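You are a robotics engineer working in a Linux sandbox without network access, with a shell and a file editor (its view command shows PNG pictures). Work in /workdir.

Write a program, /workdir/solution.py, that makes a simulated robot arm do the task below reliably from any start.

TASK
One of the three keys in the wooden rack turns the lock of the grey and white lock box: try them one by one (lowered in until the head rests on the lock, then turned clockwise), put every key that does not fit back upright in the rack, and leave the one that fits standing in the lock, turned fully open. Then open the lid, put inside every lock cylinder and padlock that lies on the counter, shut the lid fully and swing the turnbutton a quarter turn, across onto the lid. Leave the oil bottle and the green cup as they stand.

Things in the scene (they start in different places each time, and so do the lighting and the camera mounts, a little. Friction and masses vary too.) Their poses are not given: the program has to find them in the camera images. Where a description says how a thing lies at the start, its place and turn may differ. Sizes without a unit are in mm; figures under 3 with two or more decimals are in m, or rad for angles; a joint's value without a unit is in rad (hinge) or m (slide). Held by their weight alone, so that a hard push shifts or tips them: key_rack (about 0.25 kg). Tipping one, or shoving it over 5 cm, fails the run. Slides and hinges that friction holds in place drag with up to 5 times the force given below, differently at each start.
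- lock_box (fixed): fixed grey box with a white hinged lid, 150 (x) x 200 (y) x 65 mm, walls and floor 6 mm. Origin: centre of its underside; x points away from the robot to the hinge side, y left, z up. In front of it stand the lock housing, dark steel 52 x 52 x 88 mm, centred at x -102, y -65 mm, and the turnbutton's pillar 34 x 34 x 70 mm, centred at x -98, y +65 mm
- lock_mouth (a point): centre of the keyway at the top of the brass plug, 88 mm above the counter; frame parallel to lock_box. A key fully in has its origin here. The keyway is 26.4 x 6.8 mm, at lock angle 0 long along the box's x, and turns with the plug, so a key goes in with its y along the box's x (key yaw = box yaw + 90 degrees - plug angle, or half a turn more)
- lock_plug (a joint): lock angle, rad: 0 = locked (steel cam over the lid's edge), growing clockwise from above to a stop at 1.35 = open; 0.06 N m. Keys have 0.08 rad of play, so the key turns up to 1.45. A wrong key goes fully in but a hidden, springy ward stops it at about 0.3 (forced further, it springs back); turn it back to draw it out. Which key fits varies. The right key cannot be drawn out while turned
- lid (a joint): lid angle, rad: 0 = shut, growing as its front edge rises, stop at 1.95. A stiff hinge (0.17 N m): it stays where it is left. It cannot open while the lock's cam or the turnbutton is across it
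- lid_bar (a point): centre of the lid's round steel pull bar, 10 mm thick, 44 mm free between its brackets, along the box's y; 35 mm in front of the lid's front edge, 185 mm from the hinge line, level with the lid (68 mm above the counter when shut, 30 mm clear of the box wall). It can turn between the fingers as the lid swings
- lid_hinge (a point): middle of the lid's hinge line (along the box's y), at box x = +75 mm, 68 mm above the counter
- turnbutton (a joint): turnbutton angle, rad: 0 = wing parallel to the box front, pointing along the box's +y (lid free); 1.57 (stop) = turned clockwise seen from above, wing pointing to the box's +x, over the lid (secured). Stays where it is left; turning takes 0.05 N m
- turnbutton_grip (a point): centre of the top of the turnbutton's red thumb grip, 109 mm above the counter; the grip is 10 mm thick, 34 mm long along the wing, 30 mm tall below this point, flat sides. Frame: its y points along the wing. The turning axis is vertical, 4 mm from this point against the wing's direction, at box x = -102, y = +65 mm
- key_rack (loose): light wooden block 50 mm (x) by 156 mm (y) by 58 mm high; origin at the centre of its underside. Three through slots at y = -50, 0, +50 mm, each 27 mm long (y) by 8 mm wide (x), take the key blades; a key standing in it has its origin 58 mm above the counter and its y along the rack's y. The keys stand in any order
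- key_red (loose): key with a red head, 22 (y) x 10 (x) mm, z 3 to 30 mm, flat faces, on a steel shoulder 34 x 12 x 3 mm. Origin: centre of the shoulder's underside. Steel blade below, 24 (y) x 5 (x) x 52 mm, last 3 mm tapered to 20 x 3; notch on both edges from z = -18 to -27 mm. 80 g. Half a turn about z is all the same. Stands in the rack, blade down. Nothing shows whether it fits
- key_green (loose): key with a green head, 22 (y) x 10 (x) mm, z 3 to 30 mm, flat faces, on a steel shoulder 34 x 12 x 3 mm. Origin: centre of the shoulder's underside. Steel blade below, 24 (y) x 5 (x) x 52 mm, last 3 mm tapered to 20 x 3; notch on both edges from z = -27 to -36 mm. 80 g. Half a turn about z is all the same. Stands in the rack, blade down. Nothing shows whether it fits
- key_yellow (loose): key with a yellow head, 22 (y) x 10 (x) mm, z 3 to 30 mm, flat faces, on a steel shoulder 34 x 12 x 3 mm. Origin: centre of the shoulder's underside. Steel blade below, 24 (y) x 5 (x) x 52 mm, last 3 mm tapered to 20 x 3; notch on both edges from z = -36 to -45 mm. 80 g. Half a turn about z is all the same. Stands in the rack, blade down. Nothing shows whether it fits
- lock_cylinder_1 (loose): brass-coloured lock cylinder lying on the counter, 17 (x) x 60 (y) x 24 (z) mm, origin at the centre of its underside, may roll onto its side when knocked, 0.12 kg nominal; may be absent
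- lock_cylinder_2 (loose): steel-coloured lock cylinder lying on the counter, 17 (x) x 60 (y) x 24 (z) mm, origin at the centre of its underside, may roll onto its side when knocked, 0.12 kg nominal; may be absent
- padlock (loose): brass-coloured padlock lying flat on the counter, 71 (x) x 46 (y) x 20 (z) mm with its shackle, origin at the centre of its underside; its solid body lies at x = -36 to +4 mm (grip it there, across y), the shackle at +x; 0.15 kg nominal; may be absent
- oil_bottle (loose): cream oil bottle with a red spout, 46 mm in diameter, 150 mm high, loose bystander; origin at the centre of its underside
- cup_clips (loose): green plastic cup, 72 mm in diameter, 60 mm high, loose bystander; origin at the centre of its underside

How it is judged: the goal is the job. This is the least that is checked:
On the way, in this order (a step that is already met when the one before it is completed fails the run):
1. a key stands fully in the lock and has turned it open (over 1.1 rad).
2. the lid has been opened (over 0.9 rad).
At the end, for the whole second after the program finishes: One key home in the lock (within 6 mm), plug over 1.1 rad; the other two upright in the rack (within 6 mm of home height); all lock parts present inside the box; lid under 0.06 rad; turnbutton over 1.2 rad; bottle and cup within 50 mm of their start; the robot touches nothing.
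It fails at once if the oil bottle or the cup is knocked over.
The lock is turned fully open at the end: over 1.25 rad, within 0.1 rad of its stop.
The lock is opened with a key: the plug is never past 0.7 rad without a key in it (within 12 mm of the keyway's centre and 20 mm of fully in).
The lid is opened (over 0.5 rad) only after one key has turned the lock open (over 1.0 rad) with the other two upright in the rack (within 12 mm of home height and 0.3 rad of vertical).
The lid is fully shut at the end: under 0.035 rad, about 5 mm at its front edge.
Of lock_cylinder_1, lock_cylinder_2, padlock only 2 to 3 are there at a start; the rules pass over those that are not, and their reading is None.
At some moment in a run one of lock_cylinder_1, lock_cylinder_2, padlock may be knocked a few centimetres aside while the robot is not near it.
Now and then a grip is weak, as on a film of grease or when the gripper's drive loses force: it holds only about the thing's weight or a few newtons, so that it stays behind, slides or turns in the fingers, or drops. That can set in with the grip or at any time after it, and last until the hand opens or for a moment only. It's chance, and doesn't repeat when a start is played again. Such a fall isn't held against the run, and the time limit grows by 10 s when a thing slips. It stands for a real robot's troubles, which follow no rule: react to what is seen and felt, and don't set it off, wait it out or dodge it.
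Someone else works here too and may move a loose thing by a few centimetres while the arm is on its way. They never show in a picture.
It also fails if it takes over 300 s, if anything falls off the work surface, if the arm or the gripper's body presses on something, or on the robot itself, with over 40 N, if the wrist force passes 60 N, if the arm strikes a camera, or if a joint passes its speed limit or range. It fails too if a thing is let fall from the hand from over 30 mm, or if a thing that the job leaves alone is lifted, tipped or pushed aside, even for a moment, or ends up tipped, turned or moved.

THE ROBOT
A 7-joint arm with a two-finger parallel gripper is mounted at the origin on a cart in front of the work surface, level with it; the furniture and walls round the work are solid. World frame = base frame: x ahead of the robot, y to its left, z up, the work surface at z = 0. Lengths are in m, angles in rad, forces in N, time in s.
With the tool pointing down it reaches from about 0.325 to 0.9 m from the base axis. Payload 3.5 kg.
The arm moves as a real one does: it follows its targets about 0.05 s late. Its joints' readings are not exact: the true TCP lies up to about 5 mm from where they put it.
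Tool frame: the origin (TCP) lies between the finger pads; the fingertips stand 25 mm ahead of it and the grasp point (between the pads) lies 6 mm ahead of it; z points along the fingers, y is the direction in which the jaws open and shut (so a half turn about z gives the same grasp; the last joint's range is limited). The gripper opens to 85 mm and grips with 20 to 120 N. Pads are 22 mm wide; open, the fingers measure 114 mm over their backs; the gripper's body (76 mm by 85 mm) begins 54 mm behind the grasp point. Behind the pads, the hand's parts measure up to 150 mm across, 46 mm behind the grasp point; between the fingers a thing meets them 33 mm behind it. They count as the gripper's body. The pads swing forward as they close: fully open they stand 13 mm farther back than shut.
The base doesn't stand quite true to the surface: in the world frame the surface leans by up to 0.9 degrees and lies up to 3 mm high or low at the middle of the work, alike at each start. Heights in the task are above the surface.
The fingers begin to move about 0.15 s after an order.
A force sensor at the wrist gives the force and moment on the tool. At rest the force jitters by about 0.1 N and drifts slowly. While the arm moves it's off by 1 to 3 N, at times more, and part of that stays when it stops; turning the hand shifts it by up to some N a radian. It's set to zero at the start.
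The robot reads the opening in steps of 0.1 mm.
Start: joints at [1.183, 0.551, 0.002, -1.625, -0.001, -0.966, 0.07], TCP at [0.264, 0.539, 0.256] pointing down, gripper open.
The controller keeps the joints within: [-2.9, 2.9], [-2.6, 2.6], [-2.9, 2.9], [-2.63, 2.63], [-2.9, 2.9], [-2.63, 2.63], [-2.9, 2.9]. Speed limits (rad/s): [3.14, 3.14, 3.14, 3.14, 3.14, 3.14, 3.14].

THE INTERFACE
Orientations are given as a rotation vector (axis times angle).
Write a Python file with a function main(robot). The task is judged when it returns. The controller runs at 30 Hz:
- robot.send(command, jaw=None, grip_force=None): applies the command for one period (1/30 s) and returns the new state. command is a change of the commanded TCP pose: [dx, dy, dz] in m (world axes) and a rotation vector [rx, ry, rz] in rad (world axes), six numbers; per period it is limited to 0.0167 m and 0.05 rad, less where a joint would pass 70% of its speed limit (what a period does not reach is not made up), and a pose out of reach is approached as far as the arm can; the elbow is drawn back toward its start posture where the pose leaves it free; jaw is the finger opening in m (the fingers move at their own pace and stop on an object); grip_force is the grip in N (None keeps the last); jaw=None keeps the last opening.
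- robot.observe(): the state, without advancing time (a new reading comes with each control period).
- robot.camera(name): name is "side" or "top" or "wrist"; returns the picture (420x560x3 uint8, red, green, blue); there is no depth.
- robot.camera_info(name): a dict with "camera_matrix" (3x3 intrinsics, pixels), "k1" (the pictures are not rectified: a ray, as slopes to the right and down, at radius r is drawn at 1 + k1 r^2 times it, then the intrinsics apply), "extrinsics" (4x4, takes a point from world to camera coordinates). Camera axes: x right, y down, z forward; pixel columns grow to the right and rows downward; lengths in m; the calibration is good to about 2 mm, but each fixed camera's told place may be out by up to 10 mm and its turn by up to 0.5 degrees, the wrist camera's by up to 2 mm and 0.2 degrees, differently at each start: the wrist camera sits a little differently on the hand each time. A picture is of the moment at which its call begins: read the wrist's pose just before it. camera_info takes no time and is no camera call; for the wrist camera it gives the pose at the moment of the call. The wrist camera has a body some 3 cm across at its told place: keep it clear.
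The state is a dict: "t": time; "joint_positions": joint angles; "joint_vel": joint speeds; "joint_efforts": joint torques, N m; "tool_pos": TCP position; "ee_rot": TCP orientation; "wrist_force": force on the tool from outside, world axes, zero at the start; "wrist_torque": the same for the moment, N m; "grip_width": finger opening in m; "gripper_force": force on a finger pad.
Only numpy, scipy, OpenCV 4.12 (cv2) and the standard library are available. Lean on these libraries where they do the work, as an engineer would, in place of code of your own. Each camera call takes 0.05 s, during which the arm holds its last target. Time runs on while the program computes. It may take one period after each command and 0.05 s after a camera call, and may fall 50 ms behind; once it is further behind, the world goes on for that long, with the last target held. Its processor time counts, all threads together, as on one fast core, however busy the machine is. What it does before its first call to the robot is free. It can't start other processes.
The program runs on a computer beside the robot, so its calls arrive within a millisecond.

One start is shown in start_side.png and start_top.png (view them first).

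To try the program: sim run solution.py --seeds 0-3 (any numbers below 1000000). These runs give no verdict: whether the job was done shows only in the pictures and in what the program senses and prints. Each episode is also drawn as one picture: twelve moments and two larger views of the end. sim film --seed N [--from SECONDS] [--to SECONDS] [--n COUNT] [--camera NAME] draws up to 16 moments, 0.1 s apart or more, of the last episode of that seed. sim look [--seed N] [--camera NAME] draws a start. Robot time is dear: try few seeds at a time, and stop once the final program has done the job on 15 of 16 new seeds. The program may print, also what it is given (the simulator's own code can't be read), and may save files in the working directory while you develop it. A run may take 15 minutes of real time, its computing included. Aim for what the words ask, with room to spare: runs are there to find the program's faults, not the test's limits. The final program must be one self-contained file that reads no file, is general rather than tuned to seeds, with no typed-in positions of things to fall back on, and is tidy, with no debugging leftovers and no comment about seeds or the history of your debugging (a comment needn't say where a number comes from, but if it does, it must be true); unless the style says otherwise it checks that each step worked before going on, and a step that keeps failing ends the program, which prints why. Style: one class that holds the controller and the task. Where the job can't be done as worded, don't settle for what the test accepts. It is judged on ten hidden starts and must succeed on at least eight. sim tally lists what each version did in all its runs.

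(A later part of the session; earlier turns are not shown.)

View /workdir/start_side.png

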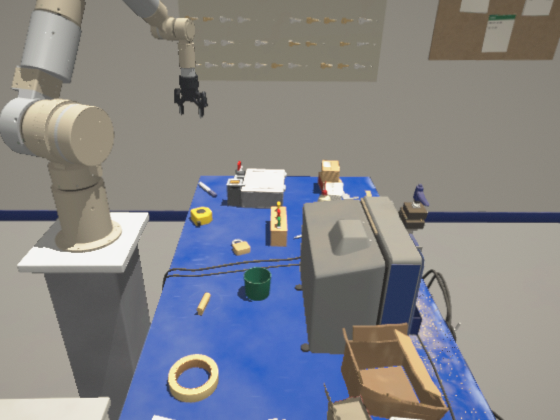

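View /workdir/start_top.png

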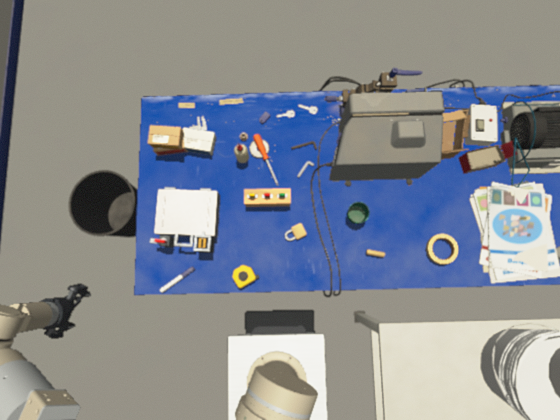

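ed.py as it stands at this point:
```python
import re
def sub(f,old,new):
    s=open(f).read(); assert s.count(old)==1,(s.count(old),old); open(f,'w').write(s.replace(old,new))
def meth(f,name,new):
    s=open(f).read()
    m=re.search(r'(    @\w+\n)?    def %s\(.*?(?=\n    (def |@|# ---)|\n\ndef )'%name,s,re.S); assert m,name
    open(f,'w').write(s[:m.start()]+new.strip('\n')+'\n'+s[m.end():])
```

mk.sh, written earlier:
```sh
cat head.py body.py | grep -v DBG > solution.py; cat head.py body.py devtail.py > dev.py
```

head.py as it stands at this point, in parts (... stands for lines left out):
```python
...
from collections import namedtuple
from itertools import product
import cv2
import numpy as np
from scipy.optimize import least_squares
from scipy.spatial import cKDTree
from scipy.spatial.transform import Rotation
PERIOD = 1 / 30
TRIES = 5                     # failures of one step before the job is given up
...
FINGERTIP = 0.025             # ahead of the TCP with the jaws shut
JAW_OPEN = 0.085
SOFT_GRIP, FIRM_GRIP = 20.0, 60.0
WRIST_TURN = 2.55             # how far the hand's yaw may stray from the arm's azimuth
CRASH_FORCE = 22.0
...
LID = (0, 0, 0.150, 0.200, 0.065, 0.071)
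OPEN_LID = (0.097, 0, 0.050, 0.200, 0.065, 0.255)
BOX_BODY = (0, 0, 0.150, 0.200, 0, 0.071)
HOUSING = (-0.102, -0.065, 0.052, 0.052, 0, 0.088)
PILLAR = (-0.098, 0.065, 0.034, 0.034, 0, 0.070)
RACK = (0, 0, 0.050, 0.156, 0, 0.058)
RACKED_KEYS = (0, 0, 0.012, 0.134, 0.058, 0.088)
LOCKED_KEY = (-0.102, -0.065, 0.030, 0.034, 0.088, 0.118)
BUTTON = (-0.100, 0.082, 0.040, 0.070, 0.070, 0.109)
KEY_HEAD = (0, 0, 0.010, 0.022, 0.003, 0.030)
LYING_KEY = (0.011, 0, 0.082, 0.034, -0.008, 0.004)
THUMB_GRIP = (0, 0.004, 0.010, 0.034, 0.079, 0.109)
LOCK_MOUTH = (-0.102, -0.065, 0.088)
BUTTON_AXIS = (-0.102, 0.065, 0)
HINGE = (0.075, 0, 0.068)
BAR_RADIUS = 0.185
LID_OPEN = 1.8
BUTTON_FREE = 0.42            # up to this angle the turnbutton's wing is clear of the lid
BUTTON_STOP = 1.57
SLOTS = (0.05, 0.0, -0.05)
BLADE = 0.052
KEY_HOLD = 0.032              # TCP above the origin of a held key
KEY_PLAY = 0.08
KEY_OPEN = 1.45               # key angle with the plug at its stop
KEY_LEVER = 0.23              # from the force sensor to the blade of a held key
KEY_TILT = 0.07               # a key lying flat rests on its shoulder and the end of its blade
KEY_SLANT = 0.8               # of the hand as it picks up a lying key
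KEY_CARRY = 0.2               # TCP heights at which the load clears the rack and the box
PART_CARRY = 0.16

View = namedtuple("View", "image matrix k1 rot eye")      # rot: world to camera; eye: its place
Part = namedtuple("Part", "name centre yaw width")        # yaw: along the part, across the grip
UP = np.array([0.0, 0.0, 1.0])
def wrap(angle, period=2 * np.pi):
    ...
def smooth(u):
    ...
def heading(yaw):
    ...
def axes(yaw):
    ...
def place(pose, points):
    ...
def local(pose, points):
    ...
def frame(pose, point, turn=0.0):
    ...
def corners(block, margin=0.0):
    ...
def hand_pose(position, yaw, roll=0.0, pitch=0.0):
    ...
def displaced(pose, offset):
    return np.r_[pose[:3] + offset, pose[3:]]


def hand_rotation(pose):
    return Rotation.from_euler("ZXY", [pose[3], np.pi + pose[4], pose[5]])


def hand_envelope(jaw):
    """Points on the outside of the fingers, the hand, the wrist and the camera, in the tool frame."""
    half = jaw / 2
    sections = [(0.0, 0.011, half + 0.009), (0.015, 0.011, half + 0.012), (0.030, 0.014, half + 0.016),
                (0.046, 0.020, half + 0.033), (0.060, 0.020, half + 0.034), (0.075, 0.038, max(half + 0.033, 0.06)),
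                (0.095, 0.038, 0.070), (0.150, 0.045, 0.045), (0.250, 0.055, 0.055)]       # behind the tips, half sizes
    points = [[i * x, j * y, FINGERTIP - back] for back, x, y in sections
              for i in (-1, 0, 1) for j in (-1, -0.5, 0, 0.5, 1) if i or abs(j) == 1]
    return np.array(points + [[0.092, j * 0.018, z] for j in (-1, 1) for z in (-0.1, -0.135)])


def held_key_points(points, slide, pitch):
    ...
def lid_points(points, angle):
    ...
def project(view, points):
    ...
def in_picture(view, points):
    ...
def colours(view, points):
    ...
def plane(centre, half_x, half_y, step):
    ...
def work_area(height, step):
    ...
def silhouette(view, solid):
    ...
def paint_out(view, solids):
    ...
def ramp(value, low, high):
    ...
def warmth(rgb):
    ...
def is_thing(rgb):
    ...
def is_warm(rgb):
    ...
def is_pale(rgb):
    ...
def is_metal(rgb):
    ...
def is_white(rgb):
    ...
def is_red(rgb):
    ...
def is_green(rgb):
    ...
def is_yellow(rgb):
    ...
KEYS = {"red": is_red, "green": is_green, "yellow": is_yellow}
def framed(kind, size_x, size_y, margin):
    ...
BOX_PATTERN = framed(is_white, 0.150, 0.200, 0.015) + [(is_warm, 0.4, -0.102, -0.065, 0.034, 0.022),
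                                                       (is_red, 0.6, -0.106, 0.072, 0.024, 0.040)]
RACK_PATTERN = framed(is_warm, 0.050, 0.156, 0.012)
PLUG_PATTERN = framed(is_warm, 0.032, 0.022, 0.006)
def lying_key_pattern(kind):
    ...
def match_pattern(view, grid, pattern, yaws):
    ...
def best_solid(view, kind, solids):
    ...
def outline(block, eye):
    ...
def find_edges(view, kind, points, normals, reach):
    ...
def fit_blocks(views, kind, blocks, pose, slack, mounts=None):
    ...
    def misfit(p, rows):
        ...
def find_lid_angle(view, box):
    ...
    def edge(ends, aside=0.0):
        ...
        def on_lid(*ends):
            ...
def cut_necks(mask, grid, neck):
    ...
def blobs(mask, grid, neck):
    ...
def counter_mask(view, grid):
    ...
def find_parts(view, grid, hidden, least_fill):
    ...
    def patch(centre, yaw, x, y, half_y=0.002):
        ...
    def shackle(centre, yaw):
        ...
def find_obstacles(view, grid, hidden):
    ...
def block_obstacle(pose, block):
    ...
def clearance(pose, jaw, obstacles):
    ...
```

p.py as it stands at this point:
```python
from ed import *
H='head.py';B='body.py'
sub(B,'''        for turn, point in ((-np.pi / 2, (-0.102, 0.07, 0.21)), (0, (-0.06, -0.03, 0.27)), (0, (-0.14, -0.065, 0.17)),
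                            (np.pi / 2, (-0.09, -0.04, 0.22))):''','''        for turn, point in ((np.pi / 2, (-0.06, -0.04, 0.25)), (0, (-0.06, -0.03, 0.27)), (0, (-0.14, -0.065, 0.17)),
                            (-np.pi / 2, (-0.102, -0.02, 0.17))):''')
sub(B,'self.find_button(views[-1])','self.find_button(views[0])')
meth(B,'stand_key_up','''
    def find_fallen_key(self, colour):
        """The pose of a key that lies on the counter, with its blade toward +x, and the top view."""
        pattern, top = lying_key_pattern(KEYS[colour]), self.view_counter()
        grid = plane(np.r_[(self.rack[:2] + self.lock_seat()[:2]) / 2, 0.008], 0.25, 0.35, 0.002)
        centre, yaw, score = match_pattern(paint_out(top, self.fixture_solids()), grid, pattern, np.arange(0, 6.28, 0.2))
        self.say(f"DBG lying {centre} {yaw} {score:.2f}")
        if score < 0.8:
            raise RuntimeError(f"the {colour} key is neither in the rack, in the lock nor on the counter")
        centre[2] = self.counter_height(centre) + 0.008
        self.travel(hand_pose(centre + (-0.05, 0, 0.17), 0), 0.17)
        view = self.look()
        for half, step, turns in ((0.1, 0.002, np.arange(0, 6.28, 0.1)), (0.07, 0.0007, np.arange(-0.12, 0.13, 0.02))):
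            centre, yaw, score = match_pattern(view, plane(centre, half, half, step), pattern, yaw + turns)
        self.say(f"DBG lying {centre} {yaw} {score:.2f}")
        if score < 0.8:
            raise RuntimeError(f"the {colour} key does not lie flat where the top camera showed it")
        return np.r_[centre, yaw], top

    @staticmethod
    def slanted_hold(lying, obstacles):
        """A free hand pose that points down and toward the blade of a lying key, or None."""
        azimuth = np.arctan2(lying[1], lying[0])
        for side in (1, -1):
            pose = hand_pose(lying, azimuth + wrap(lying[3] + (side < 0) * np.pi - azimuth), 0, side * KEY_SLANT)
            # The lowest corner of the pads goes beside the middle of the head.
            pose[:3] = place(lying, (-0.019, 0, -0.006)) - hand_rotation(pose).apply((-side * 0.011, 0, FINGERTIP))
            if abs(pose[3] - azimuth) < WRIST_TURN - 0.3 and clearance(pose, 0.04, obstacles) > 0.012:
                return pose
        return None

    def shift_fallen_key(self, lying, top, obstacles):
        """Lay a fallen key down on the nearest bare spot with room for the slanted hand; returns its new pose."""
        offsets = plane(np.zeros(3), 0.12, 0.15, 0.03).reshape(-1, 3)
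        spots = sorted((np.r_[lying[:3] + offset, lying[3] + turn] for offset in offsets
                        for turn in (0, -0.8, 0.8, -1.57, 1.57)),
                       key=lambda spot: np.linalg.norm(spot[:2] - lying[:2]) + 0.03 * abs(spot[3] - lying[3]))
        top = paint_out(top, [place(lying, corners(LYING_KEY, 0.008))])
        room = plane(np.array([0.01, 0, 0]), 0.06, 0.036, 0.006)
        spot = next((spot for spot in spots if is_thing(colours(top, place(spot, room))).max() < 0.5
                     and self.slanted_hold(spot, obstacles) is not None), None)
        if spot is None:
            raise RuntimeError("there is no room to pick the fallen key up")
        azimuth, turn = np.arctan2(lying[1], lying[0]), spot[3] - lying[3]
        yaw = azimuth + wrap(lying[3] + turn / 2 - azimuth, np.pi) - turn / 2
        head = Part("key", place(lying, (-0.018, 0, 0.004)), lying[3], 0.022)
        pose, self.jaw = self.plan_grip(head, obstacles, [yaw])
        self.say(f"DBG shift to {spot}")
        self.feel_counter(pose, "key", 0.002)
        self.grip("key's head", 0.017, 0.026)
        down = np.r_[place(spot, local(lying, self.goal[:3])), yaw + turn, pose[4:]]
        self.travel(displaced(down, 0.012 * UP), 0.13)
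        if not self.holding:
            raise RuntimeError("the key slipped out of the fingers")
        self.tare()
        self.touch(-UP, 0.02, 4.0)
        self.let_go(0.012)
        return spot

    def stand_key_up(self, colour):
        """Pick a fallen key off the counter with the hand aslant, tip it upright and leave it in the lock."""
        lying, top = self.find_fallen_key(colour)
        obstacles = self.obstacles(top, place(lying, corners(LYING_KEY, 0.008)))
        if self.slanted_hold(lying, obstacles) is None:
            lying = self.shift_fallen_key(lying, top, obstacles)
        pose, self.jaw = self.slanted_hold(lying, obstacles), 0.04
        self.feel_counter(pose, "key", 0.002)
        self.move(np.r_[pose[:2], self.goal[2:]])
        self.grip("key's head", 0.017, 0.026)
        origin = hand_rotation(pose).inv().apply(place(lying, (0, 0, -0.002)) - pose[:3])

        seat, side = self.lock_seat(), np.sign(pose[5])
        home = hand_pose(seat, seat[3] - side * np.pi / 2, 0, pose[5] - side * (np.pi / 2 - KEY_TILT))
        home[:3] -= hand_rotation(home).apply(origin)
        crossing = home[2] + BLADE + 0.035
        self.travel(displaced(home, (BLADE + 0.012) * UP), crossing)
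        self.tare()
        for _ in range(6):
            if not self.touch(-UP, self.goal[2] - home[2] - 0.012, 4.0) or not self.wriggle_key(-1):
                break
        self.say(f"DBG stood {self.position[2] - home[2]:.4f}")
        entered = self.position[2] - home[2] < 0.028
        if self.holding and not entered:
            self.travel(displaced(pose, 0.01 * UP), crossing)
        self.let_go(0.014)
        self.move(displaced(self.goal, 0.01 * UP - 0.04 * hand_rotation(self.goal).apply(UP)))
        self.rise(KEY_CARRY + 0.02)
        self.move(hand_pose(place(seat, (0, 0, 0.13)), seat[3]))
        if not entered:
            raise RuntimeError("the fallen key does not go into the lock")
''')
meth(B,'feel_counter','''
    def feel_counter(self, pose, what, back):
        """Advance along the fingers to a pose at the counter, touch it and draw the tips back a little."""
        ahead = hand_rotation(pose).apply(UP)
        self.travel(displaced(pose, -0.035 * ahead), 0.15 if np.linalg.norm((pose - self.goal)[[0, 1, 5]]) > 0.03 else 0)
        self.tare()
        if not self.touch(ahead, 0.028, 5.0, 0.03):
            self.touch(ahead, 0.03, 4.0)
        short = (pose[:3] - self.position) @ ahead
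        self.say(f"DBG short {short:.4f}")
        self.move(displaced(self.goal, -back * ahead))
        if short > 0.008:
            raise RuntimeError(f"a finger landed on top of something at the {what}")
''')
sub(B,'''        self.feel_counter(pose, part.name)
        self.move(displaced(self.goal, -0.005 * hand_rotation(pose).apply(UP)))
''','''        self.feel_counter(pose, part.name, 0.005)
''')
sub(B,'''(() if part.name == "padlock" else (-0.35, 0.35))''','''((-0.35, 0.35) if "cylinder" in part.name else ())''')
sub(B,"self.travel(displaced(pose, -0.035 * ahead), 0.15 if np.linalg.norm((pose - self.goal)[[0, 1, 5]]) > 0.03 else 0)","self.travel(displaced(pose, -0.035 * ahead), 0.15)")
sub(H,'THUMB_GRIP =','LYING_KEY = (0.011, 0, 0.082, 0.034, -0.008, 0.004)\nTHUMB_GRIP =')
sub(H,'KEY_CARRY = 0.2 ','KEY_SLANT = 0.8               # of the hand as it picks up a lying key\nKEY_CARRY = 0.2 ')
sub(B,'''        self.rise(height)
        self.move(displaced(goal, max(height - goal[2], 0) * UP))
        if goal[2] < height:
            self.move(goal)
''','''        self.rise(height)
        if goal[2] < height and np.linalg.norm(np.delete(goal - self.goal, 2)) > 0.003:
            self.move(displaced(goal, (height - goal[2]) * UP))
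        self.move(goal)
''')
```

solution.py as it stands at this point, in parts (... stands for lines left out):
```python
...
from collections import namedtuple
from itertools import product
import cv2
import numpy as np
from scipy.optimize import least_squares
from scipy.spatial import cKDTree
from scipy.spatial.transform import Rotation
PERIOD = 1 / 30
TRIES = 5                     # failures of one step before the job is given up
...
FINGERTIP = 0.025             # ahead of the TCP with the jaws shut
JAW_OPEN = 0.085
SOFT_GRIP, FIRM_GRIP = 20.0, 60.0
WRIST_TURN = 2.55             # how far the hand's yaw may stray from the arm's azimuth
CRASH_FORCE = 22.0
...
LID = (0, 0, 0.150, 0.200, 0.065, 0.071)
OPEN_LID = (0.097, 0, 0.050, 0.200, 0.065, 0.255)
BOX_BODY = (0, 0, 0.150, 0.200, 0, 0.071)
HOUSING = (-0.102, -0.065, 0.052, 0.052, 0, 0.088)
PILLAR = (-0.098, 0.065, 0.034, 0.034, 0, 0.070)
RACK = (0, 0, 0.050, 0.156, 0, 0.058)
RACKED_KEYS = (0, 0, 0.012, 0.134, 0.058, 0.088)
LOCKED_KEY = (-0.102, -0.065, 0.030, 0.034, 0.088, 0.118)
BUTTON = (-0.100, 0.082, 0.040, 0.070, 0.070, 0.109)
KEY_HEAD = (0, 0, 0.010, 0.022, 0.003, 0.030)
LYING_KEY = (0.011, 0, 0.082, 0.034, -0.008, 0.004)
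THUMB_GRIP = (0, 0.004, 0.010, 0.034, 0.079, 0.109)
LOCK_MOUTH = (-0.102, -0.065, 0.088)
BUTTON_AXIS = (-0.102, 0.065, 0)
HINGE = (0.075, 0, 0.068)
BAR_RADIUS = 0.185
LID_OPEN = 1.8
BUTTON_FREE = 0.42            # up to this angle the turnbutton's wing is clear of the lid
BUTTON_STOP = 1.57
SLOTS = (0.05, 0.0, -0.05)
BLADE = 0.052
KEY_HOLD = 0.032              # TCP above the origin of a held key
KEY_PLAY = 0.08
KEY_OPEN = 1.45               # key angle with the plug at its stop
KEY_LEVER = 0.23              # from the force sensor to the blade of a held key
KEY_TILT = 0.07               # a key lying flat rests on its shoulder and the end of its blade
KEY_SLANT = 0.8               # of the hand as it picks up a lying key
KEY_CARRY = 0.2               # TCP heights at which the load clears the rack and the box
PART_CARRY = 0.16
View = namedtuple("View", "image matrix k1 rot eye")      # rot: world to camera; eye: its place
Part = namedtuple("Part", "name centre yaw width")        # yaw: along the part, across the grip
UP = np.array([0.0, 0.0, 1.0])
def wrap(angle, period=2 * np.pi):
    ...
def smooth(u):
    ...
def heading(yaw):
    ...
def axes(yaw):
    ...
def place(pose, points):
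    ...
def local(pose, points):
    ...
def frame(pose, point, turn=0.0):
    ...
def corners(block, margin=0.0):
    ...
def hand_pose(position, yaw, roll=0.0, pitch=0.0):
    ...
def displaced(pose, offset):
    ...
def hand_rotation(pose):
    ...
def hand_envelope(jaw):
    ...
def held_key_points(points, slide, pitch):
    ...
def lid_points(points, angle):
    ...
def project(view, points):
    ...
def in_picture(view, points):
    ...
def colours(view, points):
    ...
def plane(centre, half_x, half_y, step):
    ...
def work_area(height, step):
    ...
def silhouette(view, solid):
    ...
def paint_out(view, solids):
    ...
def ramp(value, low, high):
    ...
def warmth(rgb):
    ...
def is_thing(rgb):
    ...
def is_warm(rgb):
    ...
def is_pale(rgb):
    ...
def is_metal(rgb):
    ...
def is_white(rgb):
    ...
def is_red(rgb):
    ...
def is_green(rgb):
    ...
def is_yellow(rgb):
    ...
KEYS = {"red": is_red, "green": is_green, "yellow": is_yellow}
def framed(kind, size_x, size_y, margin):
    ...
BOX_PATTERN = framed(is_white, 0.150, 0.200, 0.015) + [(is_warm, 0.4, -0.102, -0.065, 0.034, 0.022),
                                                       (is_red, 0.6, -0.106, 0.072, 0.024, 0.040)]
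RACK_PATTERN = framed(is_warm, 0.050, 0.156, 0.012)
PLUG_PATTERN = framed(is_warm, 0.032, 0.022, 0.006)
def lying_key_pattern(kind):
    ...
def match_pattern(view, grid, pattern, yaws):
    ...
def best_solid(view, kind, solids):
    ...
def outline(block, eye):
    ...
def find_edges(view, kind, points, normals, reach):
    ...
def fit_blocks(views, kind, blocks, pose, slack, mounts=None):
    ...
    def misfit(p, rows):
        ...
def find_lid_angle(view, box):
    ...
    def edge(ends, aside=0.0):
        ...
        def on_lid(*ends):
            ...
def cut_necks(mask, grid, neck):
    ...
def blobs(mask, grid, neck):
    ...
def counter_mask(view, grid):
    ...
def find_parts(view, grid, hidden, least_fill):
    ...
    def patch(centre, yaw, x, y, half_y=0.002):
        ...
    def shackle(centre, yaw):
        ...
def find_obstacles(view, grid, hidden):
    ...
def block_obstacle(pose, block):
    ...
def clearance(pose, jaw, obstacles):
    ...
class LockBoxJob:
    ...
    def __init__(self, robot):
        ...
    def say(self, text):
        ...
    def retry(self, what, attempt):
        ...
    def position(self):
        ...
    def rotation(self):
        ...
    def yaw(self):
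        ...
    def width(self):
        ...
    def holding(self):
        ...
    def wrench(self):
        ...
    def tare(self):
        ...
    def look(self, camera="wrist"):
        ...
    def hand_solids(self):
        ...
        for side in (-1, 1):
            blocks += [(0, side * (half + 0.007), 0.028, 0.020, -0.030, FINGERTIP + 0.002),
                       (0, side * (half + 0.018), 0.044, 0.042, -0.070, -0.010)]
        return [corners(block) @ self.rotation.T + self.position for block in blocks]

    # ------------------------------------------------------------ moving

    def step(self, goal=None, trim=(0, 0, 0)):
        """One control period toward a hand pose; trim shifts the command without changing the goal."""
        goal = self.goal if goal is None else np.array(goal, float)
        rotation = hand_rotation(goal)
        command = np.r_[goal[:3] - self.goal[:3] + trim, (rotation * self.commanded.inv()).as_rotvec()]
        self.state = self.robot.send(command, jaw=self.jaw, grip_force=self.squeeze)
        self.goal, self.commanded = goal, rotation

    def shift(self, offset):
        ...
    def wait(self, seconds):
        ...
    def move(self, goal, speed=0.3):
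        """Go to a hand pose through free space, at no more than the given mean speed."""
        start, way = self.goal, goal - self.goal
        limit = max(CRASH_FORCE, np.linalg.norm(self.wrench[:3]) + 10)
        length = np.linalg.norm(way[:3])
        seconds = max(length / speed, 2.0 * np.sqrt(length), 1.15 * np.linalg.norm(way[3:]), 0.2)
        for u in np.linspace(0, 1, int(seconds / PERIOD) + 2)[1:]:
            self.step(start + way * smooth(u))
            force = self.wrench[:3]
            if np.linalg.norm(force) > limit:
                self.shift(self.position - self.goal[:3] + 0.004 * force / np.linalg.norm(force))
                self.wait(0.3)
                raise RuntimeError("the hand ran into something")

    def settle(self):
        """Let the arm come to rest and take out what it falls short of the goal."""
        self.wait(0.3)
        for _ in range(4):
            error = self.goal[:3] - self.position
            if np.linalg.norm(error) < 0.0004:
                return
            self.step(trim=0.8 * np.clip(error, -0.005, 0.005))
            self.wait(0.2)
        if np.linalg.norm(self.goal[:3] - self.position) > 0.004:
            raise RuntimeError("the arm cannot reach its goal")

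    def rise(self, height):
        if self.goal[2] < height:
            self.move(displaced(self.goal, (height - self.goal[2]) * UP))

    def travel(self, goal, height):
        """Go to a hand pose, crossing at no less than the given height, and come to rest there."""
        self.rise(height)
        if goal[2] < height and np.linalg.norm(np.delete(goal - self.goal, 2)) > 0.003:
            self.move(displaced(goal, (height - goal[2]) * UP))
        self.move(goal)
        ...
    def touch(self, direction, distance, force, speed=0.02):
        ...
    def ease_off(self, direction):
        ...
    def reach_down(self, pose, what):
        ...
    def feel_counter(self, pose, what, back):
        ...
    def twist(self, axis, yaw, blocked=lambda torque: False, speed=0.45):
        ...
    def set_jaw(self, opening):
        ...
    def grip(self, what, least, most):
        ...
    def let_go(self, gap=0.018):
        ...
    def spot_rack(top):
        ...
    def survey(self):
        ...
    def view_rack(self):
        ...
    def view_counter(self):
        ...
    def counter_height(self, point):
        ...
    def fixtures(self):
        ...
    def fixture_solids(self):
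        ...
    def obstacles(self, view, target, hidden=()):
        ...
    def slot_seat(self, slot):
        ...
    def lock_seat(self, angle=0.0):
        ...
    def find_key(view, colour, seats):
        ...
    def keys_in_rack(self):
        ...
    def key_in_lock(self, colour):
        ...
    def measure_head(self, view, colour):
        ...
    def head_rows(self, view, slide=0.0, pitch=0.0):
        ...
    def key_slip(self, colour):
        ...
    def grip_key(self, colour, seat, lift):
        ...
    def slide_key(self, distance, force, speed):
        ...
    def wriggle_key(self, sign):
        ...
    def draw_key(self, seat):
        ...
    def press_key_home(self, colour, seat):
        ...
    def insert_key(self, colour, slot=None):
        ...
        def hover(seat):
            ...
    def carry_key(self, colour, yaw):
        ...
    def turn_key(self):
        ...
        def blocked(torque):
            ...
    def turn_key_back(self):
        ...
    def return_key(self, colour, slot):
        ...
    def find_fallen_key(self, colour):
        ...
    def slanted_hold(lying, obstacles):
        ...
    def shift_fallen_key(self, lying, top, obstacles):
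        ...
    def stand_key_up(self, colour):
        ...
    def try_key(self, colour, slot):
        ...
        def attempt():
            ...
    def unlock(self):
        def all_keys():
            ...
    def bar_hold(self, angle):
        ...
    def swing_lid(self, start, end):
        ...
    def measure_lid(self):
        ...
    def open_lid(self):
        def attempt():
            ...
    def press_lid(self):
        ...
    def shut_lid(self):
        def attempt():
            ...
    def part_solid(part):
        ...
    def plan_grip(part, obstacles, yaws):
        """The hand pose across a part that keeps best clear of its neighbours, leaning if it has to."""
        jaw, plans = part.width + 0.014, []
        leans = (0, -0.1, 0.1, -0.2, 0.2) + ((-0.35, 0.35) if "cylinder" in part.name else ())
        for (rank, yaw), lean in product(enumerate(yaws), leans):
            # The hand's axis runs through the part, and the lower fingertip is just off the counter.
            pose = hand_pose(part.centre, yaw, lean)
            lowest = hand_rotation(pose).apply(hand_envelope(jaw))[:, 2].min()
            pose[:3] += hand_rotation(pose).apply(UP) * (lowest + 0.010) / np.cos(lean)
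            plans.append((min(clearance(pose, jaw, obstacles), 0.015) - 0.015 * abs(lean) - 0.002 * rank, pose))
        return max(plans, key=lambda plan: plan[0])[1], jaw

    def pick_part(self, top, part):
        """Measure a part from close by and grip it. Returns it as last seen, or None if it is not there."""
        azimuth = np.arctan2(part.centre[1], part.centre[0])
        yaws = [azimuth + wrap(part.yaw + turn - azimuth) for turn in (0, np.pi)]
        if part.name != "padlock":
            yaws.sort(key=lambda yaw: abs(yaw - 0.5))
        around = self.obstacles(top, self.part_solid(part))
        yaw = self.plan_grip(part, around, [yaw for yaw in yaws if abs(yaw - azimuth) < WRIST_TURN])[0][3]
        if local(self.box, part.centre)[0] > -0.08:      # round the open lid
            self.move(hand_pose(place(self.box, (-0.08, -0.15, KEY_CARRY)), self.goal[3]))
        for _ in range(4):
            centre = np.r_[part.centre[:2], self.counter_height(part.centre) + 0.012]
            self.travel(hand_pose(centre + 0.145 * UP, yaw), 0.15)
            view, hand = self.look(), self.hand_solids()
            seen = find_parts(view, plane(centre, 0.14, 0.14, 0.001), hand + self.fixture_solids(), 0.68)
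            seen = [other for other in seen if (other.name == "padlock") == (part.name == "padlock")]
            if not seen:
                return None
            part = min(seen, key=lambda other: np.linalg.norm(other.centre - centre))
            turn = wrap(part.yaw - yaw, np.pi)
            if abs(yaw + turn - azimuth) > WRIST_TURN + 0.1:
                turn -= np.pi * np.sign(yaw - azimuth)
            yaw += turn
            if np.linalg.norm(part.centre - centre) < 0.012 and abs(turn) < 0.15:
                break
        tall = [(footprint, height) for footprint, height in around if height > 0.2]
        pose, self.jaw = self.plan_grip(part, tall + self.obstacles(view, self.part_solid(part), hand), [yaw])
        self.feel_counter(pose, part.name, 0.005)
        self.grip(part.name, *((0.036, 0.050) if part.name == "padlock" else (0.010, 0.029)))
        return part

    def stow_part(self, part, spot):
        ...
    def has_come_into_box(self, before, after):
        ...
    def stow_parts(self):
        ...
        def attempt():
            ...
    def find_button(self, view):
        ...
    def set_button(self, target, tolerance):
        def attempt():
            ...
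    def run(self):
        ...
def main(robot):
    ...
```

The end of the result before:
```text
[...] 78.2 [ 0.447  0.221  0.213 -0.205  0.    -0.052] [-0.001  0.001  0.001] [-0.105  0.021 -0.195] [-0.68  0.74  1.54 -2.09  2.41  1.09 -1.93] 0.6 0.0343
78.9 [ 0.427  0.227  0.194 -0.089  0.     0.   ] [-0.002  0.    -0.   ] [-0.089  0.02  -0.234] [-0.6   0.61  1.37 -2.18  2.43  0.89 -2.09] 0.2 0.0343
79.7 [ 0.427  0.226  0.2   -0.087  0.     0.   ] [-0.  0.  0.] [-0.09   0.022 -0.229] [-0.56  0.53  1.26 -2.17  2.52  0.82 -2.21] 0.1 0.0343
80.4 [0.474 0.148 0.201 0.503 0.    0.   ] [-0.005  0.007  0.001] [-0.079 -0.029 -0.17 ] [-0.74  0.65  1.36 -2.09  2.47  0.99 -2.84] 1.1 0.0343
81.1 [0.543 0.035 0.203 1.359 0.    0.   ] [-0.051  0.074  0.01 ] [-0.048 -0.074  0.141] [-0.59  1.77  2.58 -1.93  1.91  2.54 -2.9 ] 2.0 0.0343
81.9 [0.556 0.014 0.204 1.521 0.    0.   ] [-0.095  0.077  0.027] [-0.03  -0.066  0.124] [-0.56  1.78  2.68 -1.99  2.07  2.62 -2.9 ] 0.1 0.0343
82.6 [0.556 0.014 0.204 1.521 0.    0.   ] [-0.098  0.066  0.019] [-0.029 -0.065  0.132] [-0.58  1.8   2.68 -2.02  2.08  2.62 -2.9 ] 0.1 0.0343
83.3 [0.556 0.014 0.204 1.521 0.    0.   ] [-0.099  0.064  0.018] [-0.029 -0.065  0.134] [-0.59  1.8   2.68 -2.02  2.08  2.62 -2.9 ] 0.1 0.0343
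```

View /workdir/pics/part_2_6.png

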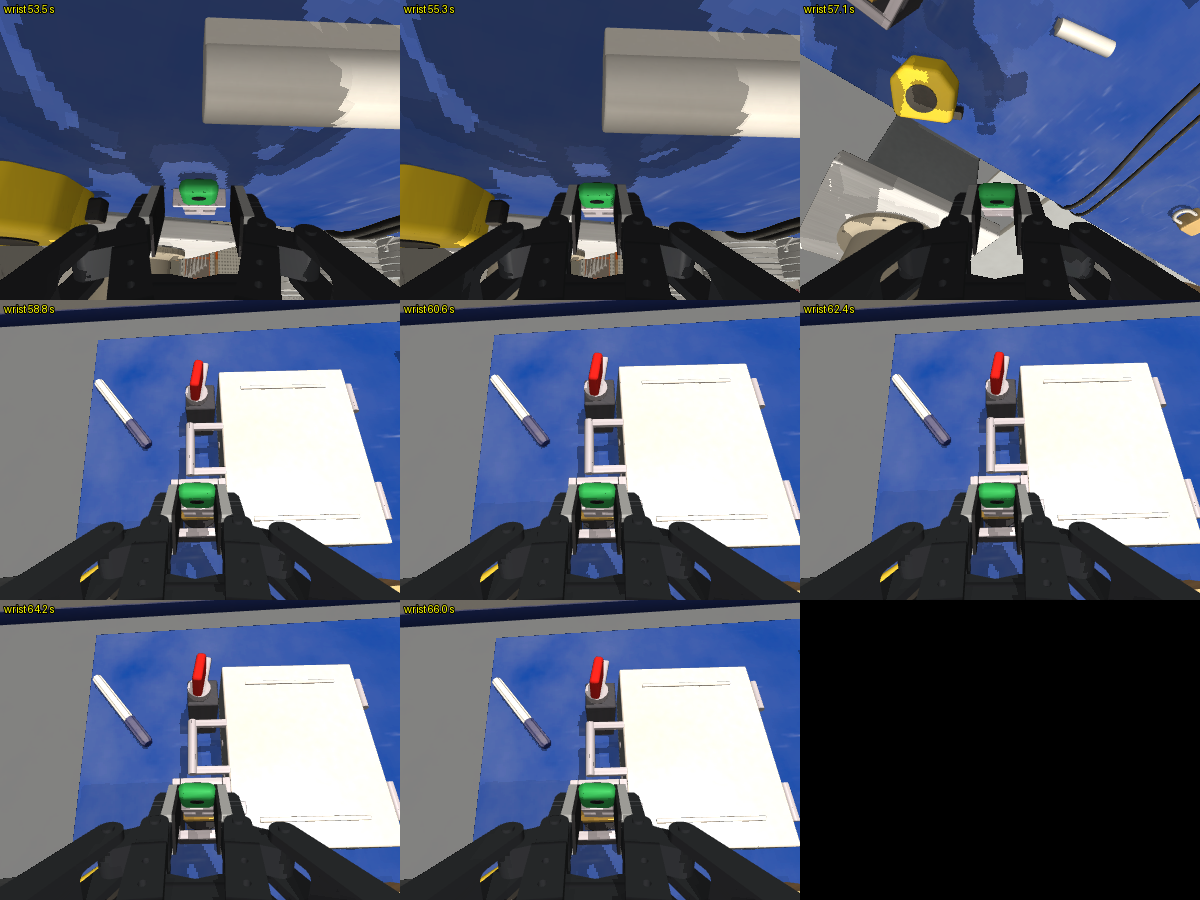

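```bash
cd /workdir; cat > p.py <<'E'
from ed import *
H='head.py';B='body.py'
sub(H,'def hand_envelope(','''def suits_wrist(pose):
    """Whether a pose at the counter keeps the last joint in range and the wrist from stretching straight."""
    azimuth = np.arctan2(pose[1], pose[0])
    outward = hand_rotation(pose).apply(UP) @ heading(azimuth)
    return abs(pose[3] - azimuth) < WRIST_TURN and outward < max(1.5 * (np.hypot(*pose[:2]) - 0.32), 0.01)


def hand_envelope(''')
sub(H,'''KEY_TILT = 0.07               # a key lying flat rests on its shoulder and the end of its blade
''','')
sub(B,'''    def step(self, goal=None, trim=(0, 0, 0)):''','''    def step(self, goal=None, trim=0.0):''')
sub(B,"self.goal[:3] + trim, (rotation * self.commanded.inv()).as_rotvec()]","self.goal[:3], (rotation * self.commanded.inv()).as_rotvec()] + trim")
sub(B,'''1.15 * np.linalg.norm(way[3:]), 0.2)
        for u in np.linspace(0, 1, int(seconds / PERIOD) + 2)[1:]:
            self.step(start + way * smooth(u))
''','''np.linalg.norm(way[3:] * (1.15, 2, 2)), 0.2)
        progress, pace = 0.0, 1.0
        while progress < 1:
            # Slow down before a joint gets fast enough for the controller to cut commands short.
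            pace += 0.5 * (np.clip(4 - 2 * np.abs(self.state["joint_vel"]).max(), 0.25, 1) - pace)
            progress = min(progress + pace * PERIOD / seconds, 1)
            self.step(start + way * smooth(progress))
''')
meth(B,'settle','''
    def settle(self):
        """Let the arm come to rest and take out what it falls short of the goal."""
        self.wait(0.3)
        for _ in range(5):
            error = np.r_[self.goal[:3] - self.position,
                          (self.commanded * Rotation.from_matrix(self.rotation.T)).as_rotvec()]
            miss = max(np.linalg.norm(error[:3]), 0.07 * np.linalg.norm(error[3:]))
            if miss < 0.0004:
                return
            steps = int(miss / 0.002) + 1
            for _ in range(steps):
                self.step(trim=0.8 * error / steps)
            self.wait(0.2)
        if miss > 0.004:
            raise RuntimeError("the arm cannot reach its goal")
''')
sub(B,"if abs(pose[3] - azimuth) < WRIST_TURN - 0.3 and clearance","if suits_wrist(pose) and abs(pose[3] - azimuth) < 2.0 and clearance")
sub(B,"for turn in (0, -0.8, 0.8, -1.57, 1.57)),","for turn in (0, -0.8, 0.8, -1.6, 1.6, -2.2, 2.2)),")
sub(B,'''        head = Part("key", place(lying, (-0.018, 0, 0.004)), lying[3], 0.022)
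''','''        head = Part("key", place(lying, (-0.018, 0, 0.004)), lying[3], 0.022)
''')
sub(B,'''            plans.append((min(clearance(pose, jaw, obstacles), 0.015) - 0.015 * abs(lean) - 0.002 * rank, pose))''','''            score = min(clearance(pose, jaw, obstacles), 0.015) - 0.015 * abs(lean) - 0.002 * rank
            plans.append((score if suits_wrist(pose) else -1 - abs(lean), pose))''')
sub(B,"around, [yaw for yaw in yaws if abs(yaw - azimuth) < WRIST_TURN])[0][3]","around, yaws)[0][3]")
sub(B,"if abs(yaw + turn - azimuth) > WRIST_TURN + 0.1:","if abs(yaw + turn - azimuth) > WRIST_TURN:")
sub(B,'''        seat, side = self.lock_seat(), np.sign(pose[5])
        home = hand_pose(seat, seat[3] - side * np.pi / 2, 0, pose[5] - side * (np.pi / 2 - KEY_TILT))
        home[:3] -= hand_rotation(home).apply(origin)
        crossing = home[2] + BLADE + 0.035
        self.travel(displaced(home, (BLADE + 0.012) * UP), crossing)
        self.tare()
''','''        # Upright, the hand leans to the box's left. The housing's right wall tells how the blade really points.
        seat, side = self.lock_seat(), np.sign(pose[5])
        left = heading(seat[3] + np.pi / 2)
        home = hand_pose(seat, seat[3] + side * np.pi / 2, 0, pose[5] - side * np.pi / 2)
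        home[:3] -= hand_rotation(home).apply(origin)
        crossing, wall = home[2] + BLADE + 0.035, HOUSING[3] / 2 + 0.0025
        self.travel(displaced(home, (BLADE - 0.01) * UP - (wall + 0.012) * left), crossing)
        self.tare()
        for _ in range(80):
            self.shift(0.0003 * left)
            if np.linalg.norm(self.wrench[3:]) > 0.1:
                break
        askew = (home[:3] - self.position) @ left - wall
        self.say(f"DBG askew {askew:.4f}")
        home[5] += side * askew / 0.06
        home[:3] = seat[:3] - hand_rotation(home).apply(origin) - 0.25 * askew * left
        self.move(displaced(self.goal, -0.004 * left))
        self.travel(displaced(home, (BLADE + 0.012) * UP), home[2] + BLADE + 0.012)
        self.tare()
''')
E
python3 p.py; sh mk.sh; cat dev.py h6.py > e6.py; python3 - <<'E'
exec(open('head.py').read())
# sign check: tip shift along +y of the box for a pitch change
for side in(1,-1):
    h=hand_pose([0,0,0],side*np.pi/2,0,-side*.77); tip=hand_rotation(h).inv().apply([0,0,-.06]); h[5]+=side*.1; print(hand_rotation(h).apply(tip))
E
```

```text
[ 5.84274698e-19  5.99000500e-03 -5.97002499e-02]
[-5.84274698e-19  5.99000500e-03 -5.97002499e-02]
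```

```bash
cd /workdir; cat > p.py <<'E'
from ed import *
B='body.py'
sub(B,"home[5] += side * askew / 0.06","home[5] -= side * np.clip(askew / (BLADE - 0.005), -0.2, 0.2)")
sub(B," - 0.25 * askew * left","")
E
python3 p.py; sh mk.sh; cat dev.py h6.py > e6.py;  sim run e6.py --seeds 5-6 | grep -v 'DBG find.* 0.0 0.[067]'
```

```text
seed 5: ran (103.58 s, 2.2 s of it while the program computed)
  peaks (forces smoothed over 0.04 s; joint_speed as a share of its limit): {'wrist_N': 18.68, 'joint_speed': 0.49}; upsets: ['lock_cylinder_2 knocked at 61.9 s']
  printed:
    [  8.2 s] DBG button -0.04 0.83
    [  8.2 s] the box stands at x 0.554, y 0.280, turned -0.09 rad
    [  8.2 s] DBG z -0.0057 offset [-0.0007  0.0004] share 0.53 top [-0.0048  0.0029 -0.0057]
    [ 17.9 s] DBG marks [-0.6239 -2.7571]
    [ 25.9 s] try the green key: the key slipped out of the fingers
    [ 32.2 s] DBG lying [0.4433 0.1404 0.008 ] 4.0 1.33
    [ 34.6 s] DBG lying [0.4453 0.1377 0.005 ] 4.0600000000000005 1.40
    DBG plan (np.float64(0.0023184627665479504), array([0.4594, 0.1496, 0.0288, 0.9184, 0.2   , 0.    ]))
    [ 34.6 s] DBG shift to [ 0.3853 -0.0123  0.005   2.46  ]
    [ 39.6 s] DBG short -0.0024
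    [ 44.8 s] try the green key: the key slipped out of the fingers
    [ 53.0 s] DBG lying [0.4393 0.1424 0.008 ] 4.2 1.29
    [ 55.5 s] DBG lying [0.4413 0.1397 0.0048] 10.42 1.41
    DBG plan (np.float64(0.00030711493163125303), array([0.4511, 0.1548, 0.0238, 0.9952, 0.    , 0.    ]))
    [ 55.5 s] DBG shift to [ 0.3813 -0.0103  0.0048  8.82  ]
    [ 60.5 s] DBG short -0.0020
    [ 73.0 s] DBG short -0.0025
    [ 81.4 s] DBG askew -0.0012
    [ 85.6 s] DBG wriggle 1.47 [-0.0014  0.0003  0.    ]
    [ 87.3 s] DBG stood 0.0140
    [ 95.8 s] DBG marks [2.315  2.2452]
    [ 96.2 s] DBG insert left -0.0001 off [-0.0002  0.0005]
    [100.2 s] DBG turn True 1.45 drag 0.15
    [100.3 s] the green key fits
    d/run_5540.pkl
seed 6: ran (212.57 s, 1.27 s of it while the program computed)
  peaks (forces smoothed over 0.04 s; joint_speed as a share of its limit): {'wrist_N': 18.03, 'joint_speed': 0.5}; upsets: ['lock_cylinder_1 knocked at 21.8 s']
  printed:
    [  8.6 s] DBG button 0.12 0.84
    [  8.6 s] the box stands at x 0.540, y 0.234, turned -0.05 rad
    [  8.6 s] DBG z -0.0032 offset [0.0009 0.0005] share 0.54 top [-0.0041  0.0051 -0.0032]
    [ 18.0 s] DBG marks [-0.7853 -2.7532]
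    [ 27.3 s] try the green key: the key slipped out of the fingers
    [ 34.8 s] DBG lying [0.4296 0.0853 0.008 ] 4.2 1.21
    [ 37.3 s] DBG lying [0.4323 0.0853 0.008 ] 4.28 1.44
    DBG plan (np.float64(0.0026319416430540454), array([0.4435, 0.1   , 0.0318, 1.1384, 0.2   , 0.    ]))
    [ 37.3 s] DBG shift to [ 0.3723 -0.0047  0.008   3.48  ]
    [ 42.6 s] DBG short -0.0052
    [ 54.5 s] DBG short -0.0073
    [ 63.3 s] DBG askew -0.0006
    [ 69.7 s] DBG wriggle 3.70 [-0.0011 -0.0035  0.    ]
    [ 71.5 s] DBG stood 0.0132
    [ 79.8 s] DBG marks [2.7825 2.9026]
    [ 80.2 s] DBG insert left -0.0003 off [-0.0001  0.0005]
    [ 81.2 s] DBG turn True 0.30 drag 0.14
    [ 81.2 s] the green key does not fit
    [ 93.2 s] DBG insert left -0.0005 off [-0.  0.]
    [100.5 s] DBG marks [-0.9316 -2.9528]
    [109.5 s] DBG insert left 0.0024 off [-0.0004 -0.    ]
    [110.5 s] DBG turn True 0.31 drag 0.12
    [110.5 s] the red key does not fit
    [121.7 s] DBG insert left 0.0027 off [-0. -0.]
    [129.3 s] DBG marks [-0.9136 -3.0866]
    [136.3 s] DBG key slip [2.9845 4.7692] -0.0031 -0.006
    [136.3 s] DBG insert left 0.0434 off [-0.  0.]
    [138.6 s] DBG wriggle 2.27 [-0.0002  0.0023  0.    ]
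    [139.0 s] DBG key slip [ 8.0793 13.4615] -0.0080 0.004
    [139.0 s] DBG insert left 0.0448 off [-0.0004  0.0014]
    [144.8 s] try the yellow key: the key does not go in
    [147.6 s] DBG key slip [15.0591 21.4615] -0.0080 0.159
    [149.4 s] DBG key slip [14.7857 20.8462] -0.0080 0.133
    [150.5 s] DBG key slip [14.2414 20.    ] -0.0080 0.107
    [150.5 s] DBG insert left 0.0571 off [0.0013 0.    ]
    [156.0 s] try the yellow key: the key does not go in
    [157.4 s] DBG key slip [12.8509 16.0769] -0.0080 -0.015
    [159.0 s] DBG key slip [12.1758 15.9231] -0.0080 -0.004
    [160.7 s] DBG key slip [12.8566 17.6154] -0.0080 0.042
    [160.7 s] DBG insert left 0.0575 off [-0. -0.]
    [166.2 s] try the yellow key: the key does not go in
    [167.7 s] DBG key slip [15.9389 21.    ] -0.0080 0.102
    [169.3 s] DBG key slip [15.8534 20.9231] -0.0080 0.101
    [170.9 s] DBG key slip [15.3771 20.5325] -0.0080 0.097
    [170.9 s] DBG insert left 0.0566 off [ 0.001 -0.   ]
    [176.4 s] try the yellow key: the key does not go in
    [177.6 s] DBG key slip [12.9388 15.7692] -0.0080 -0.027
    [179.2 s] DBG key slip [12.8056 15.6154] -0.0080 -0.029
    [180.7 s] DBG key slip [13.7034 17.2025] -0.0080 0.005
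    [180.7 s] DBG insert left 0.0548 off [-0.0001 -0.    ]
    [183.8 s] DBG wriggle 3.07 [0.0028 0.0012 0.    ]
    [186.6 s] DBG key slip [20.1257 24.7692] -0.0080 0.164
    [186.6 s] DBG insert left 0.0057 off [-0.0005 -0.0025]
    [193.3 s] DBG marks [-4.4404 -6.7813]
    [199.9 s] DBG insert left 0.0498 off [0. 0.]
    [200.5 s] DBG wriggle 0.47 [-0.0005  0.0001  0.    ]
    [201.2 s] DBG insert left 0.0425 off [-0.0008  0.0001]
    [203.1 s] DBG wriggle 1.87 [ 0.0012 -0.0014  0.    ]
    [205.3 s] DBG insert left 0.0022 off [-0.0026  0.0006]
    [209.1 s] DBG turn True 1.46 drag 0.12
    [209.3 s] the yellow key fits
    d/run_5404.pkl
seed 5 drawn, picture: /workdir/pics/film_36_5.png
seed 6 drawn, picture: /workdir/pics/film_36_6.png
2 run
```

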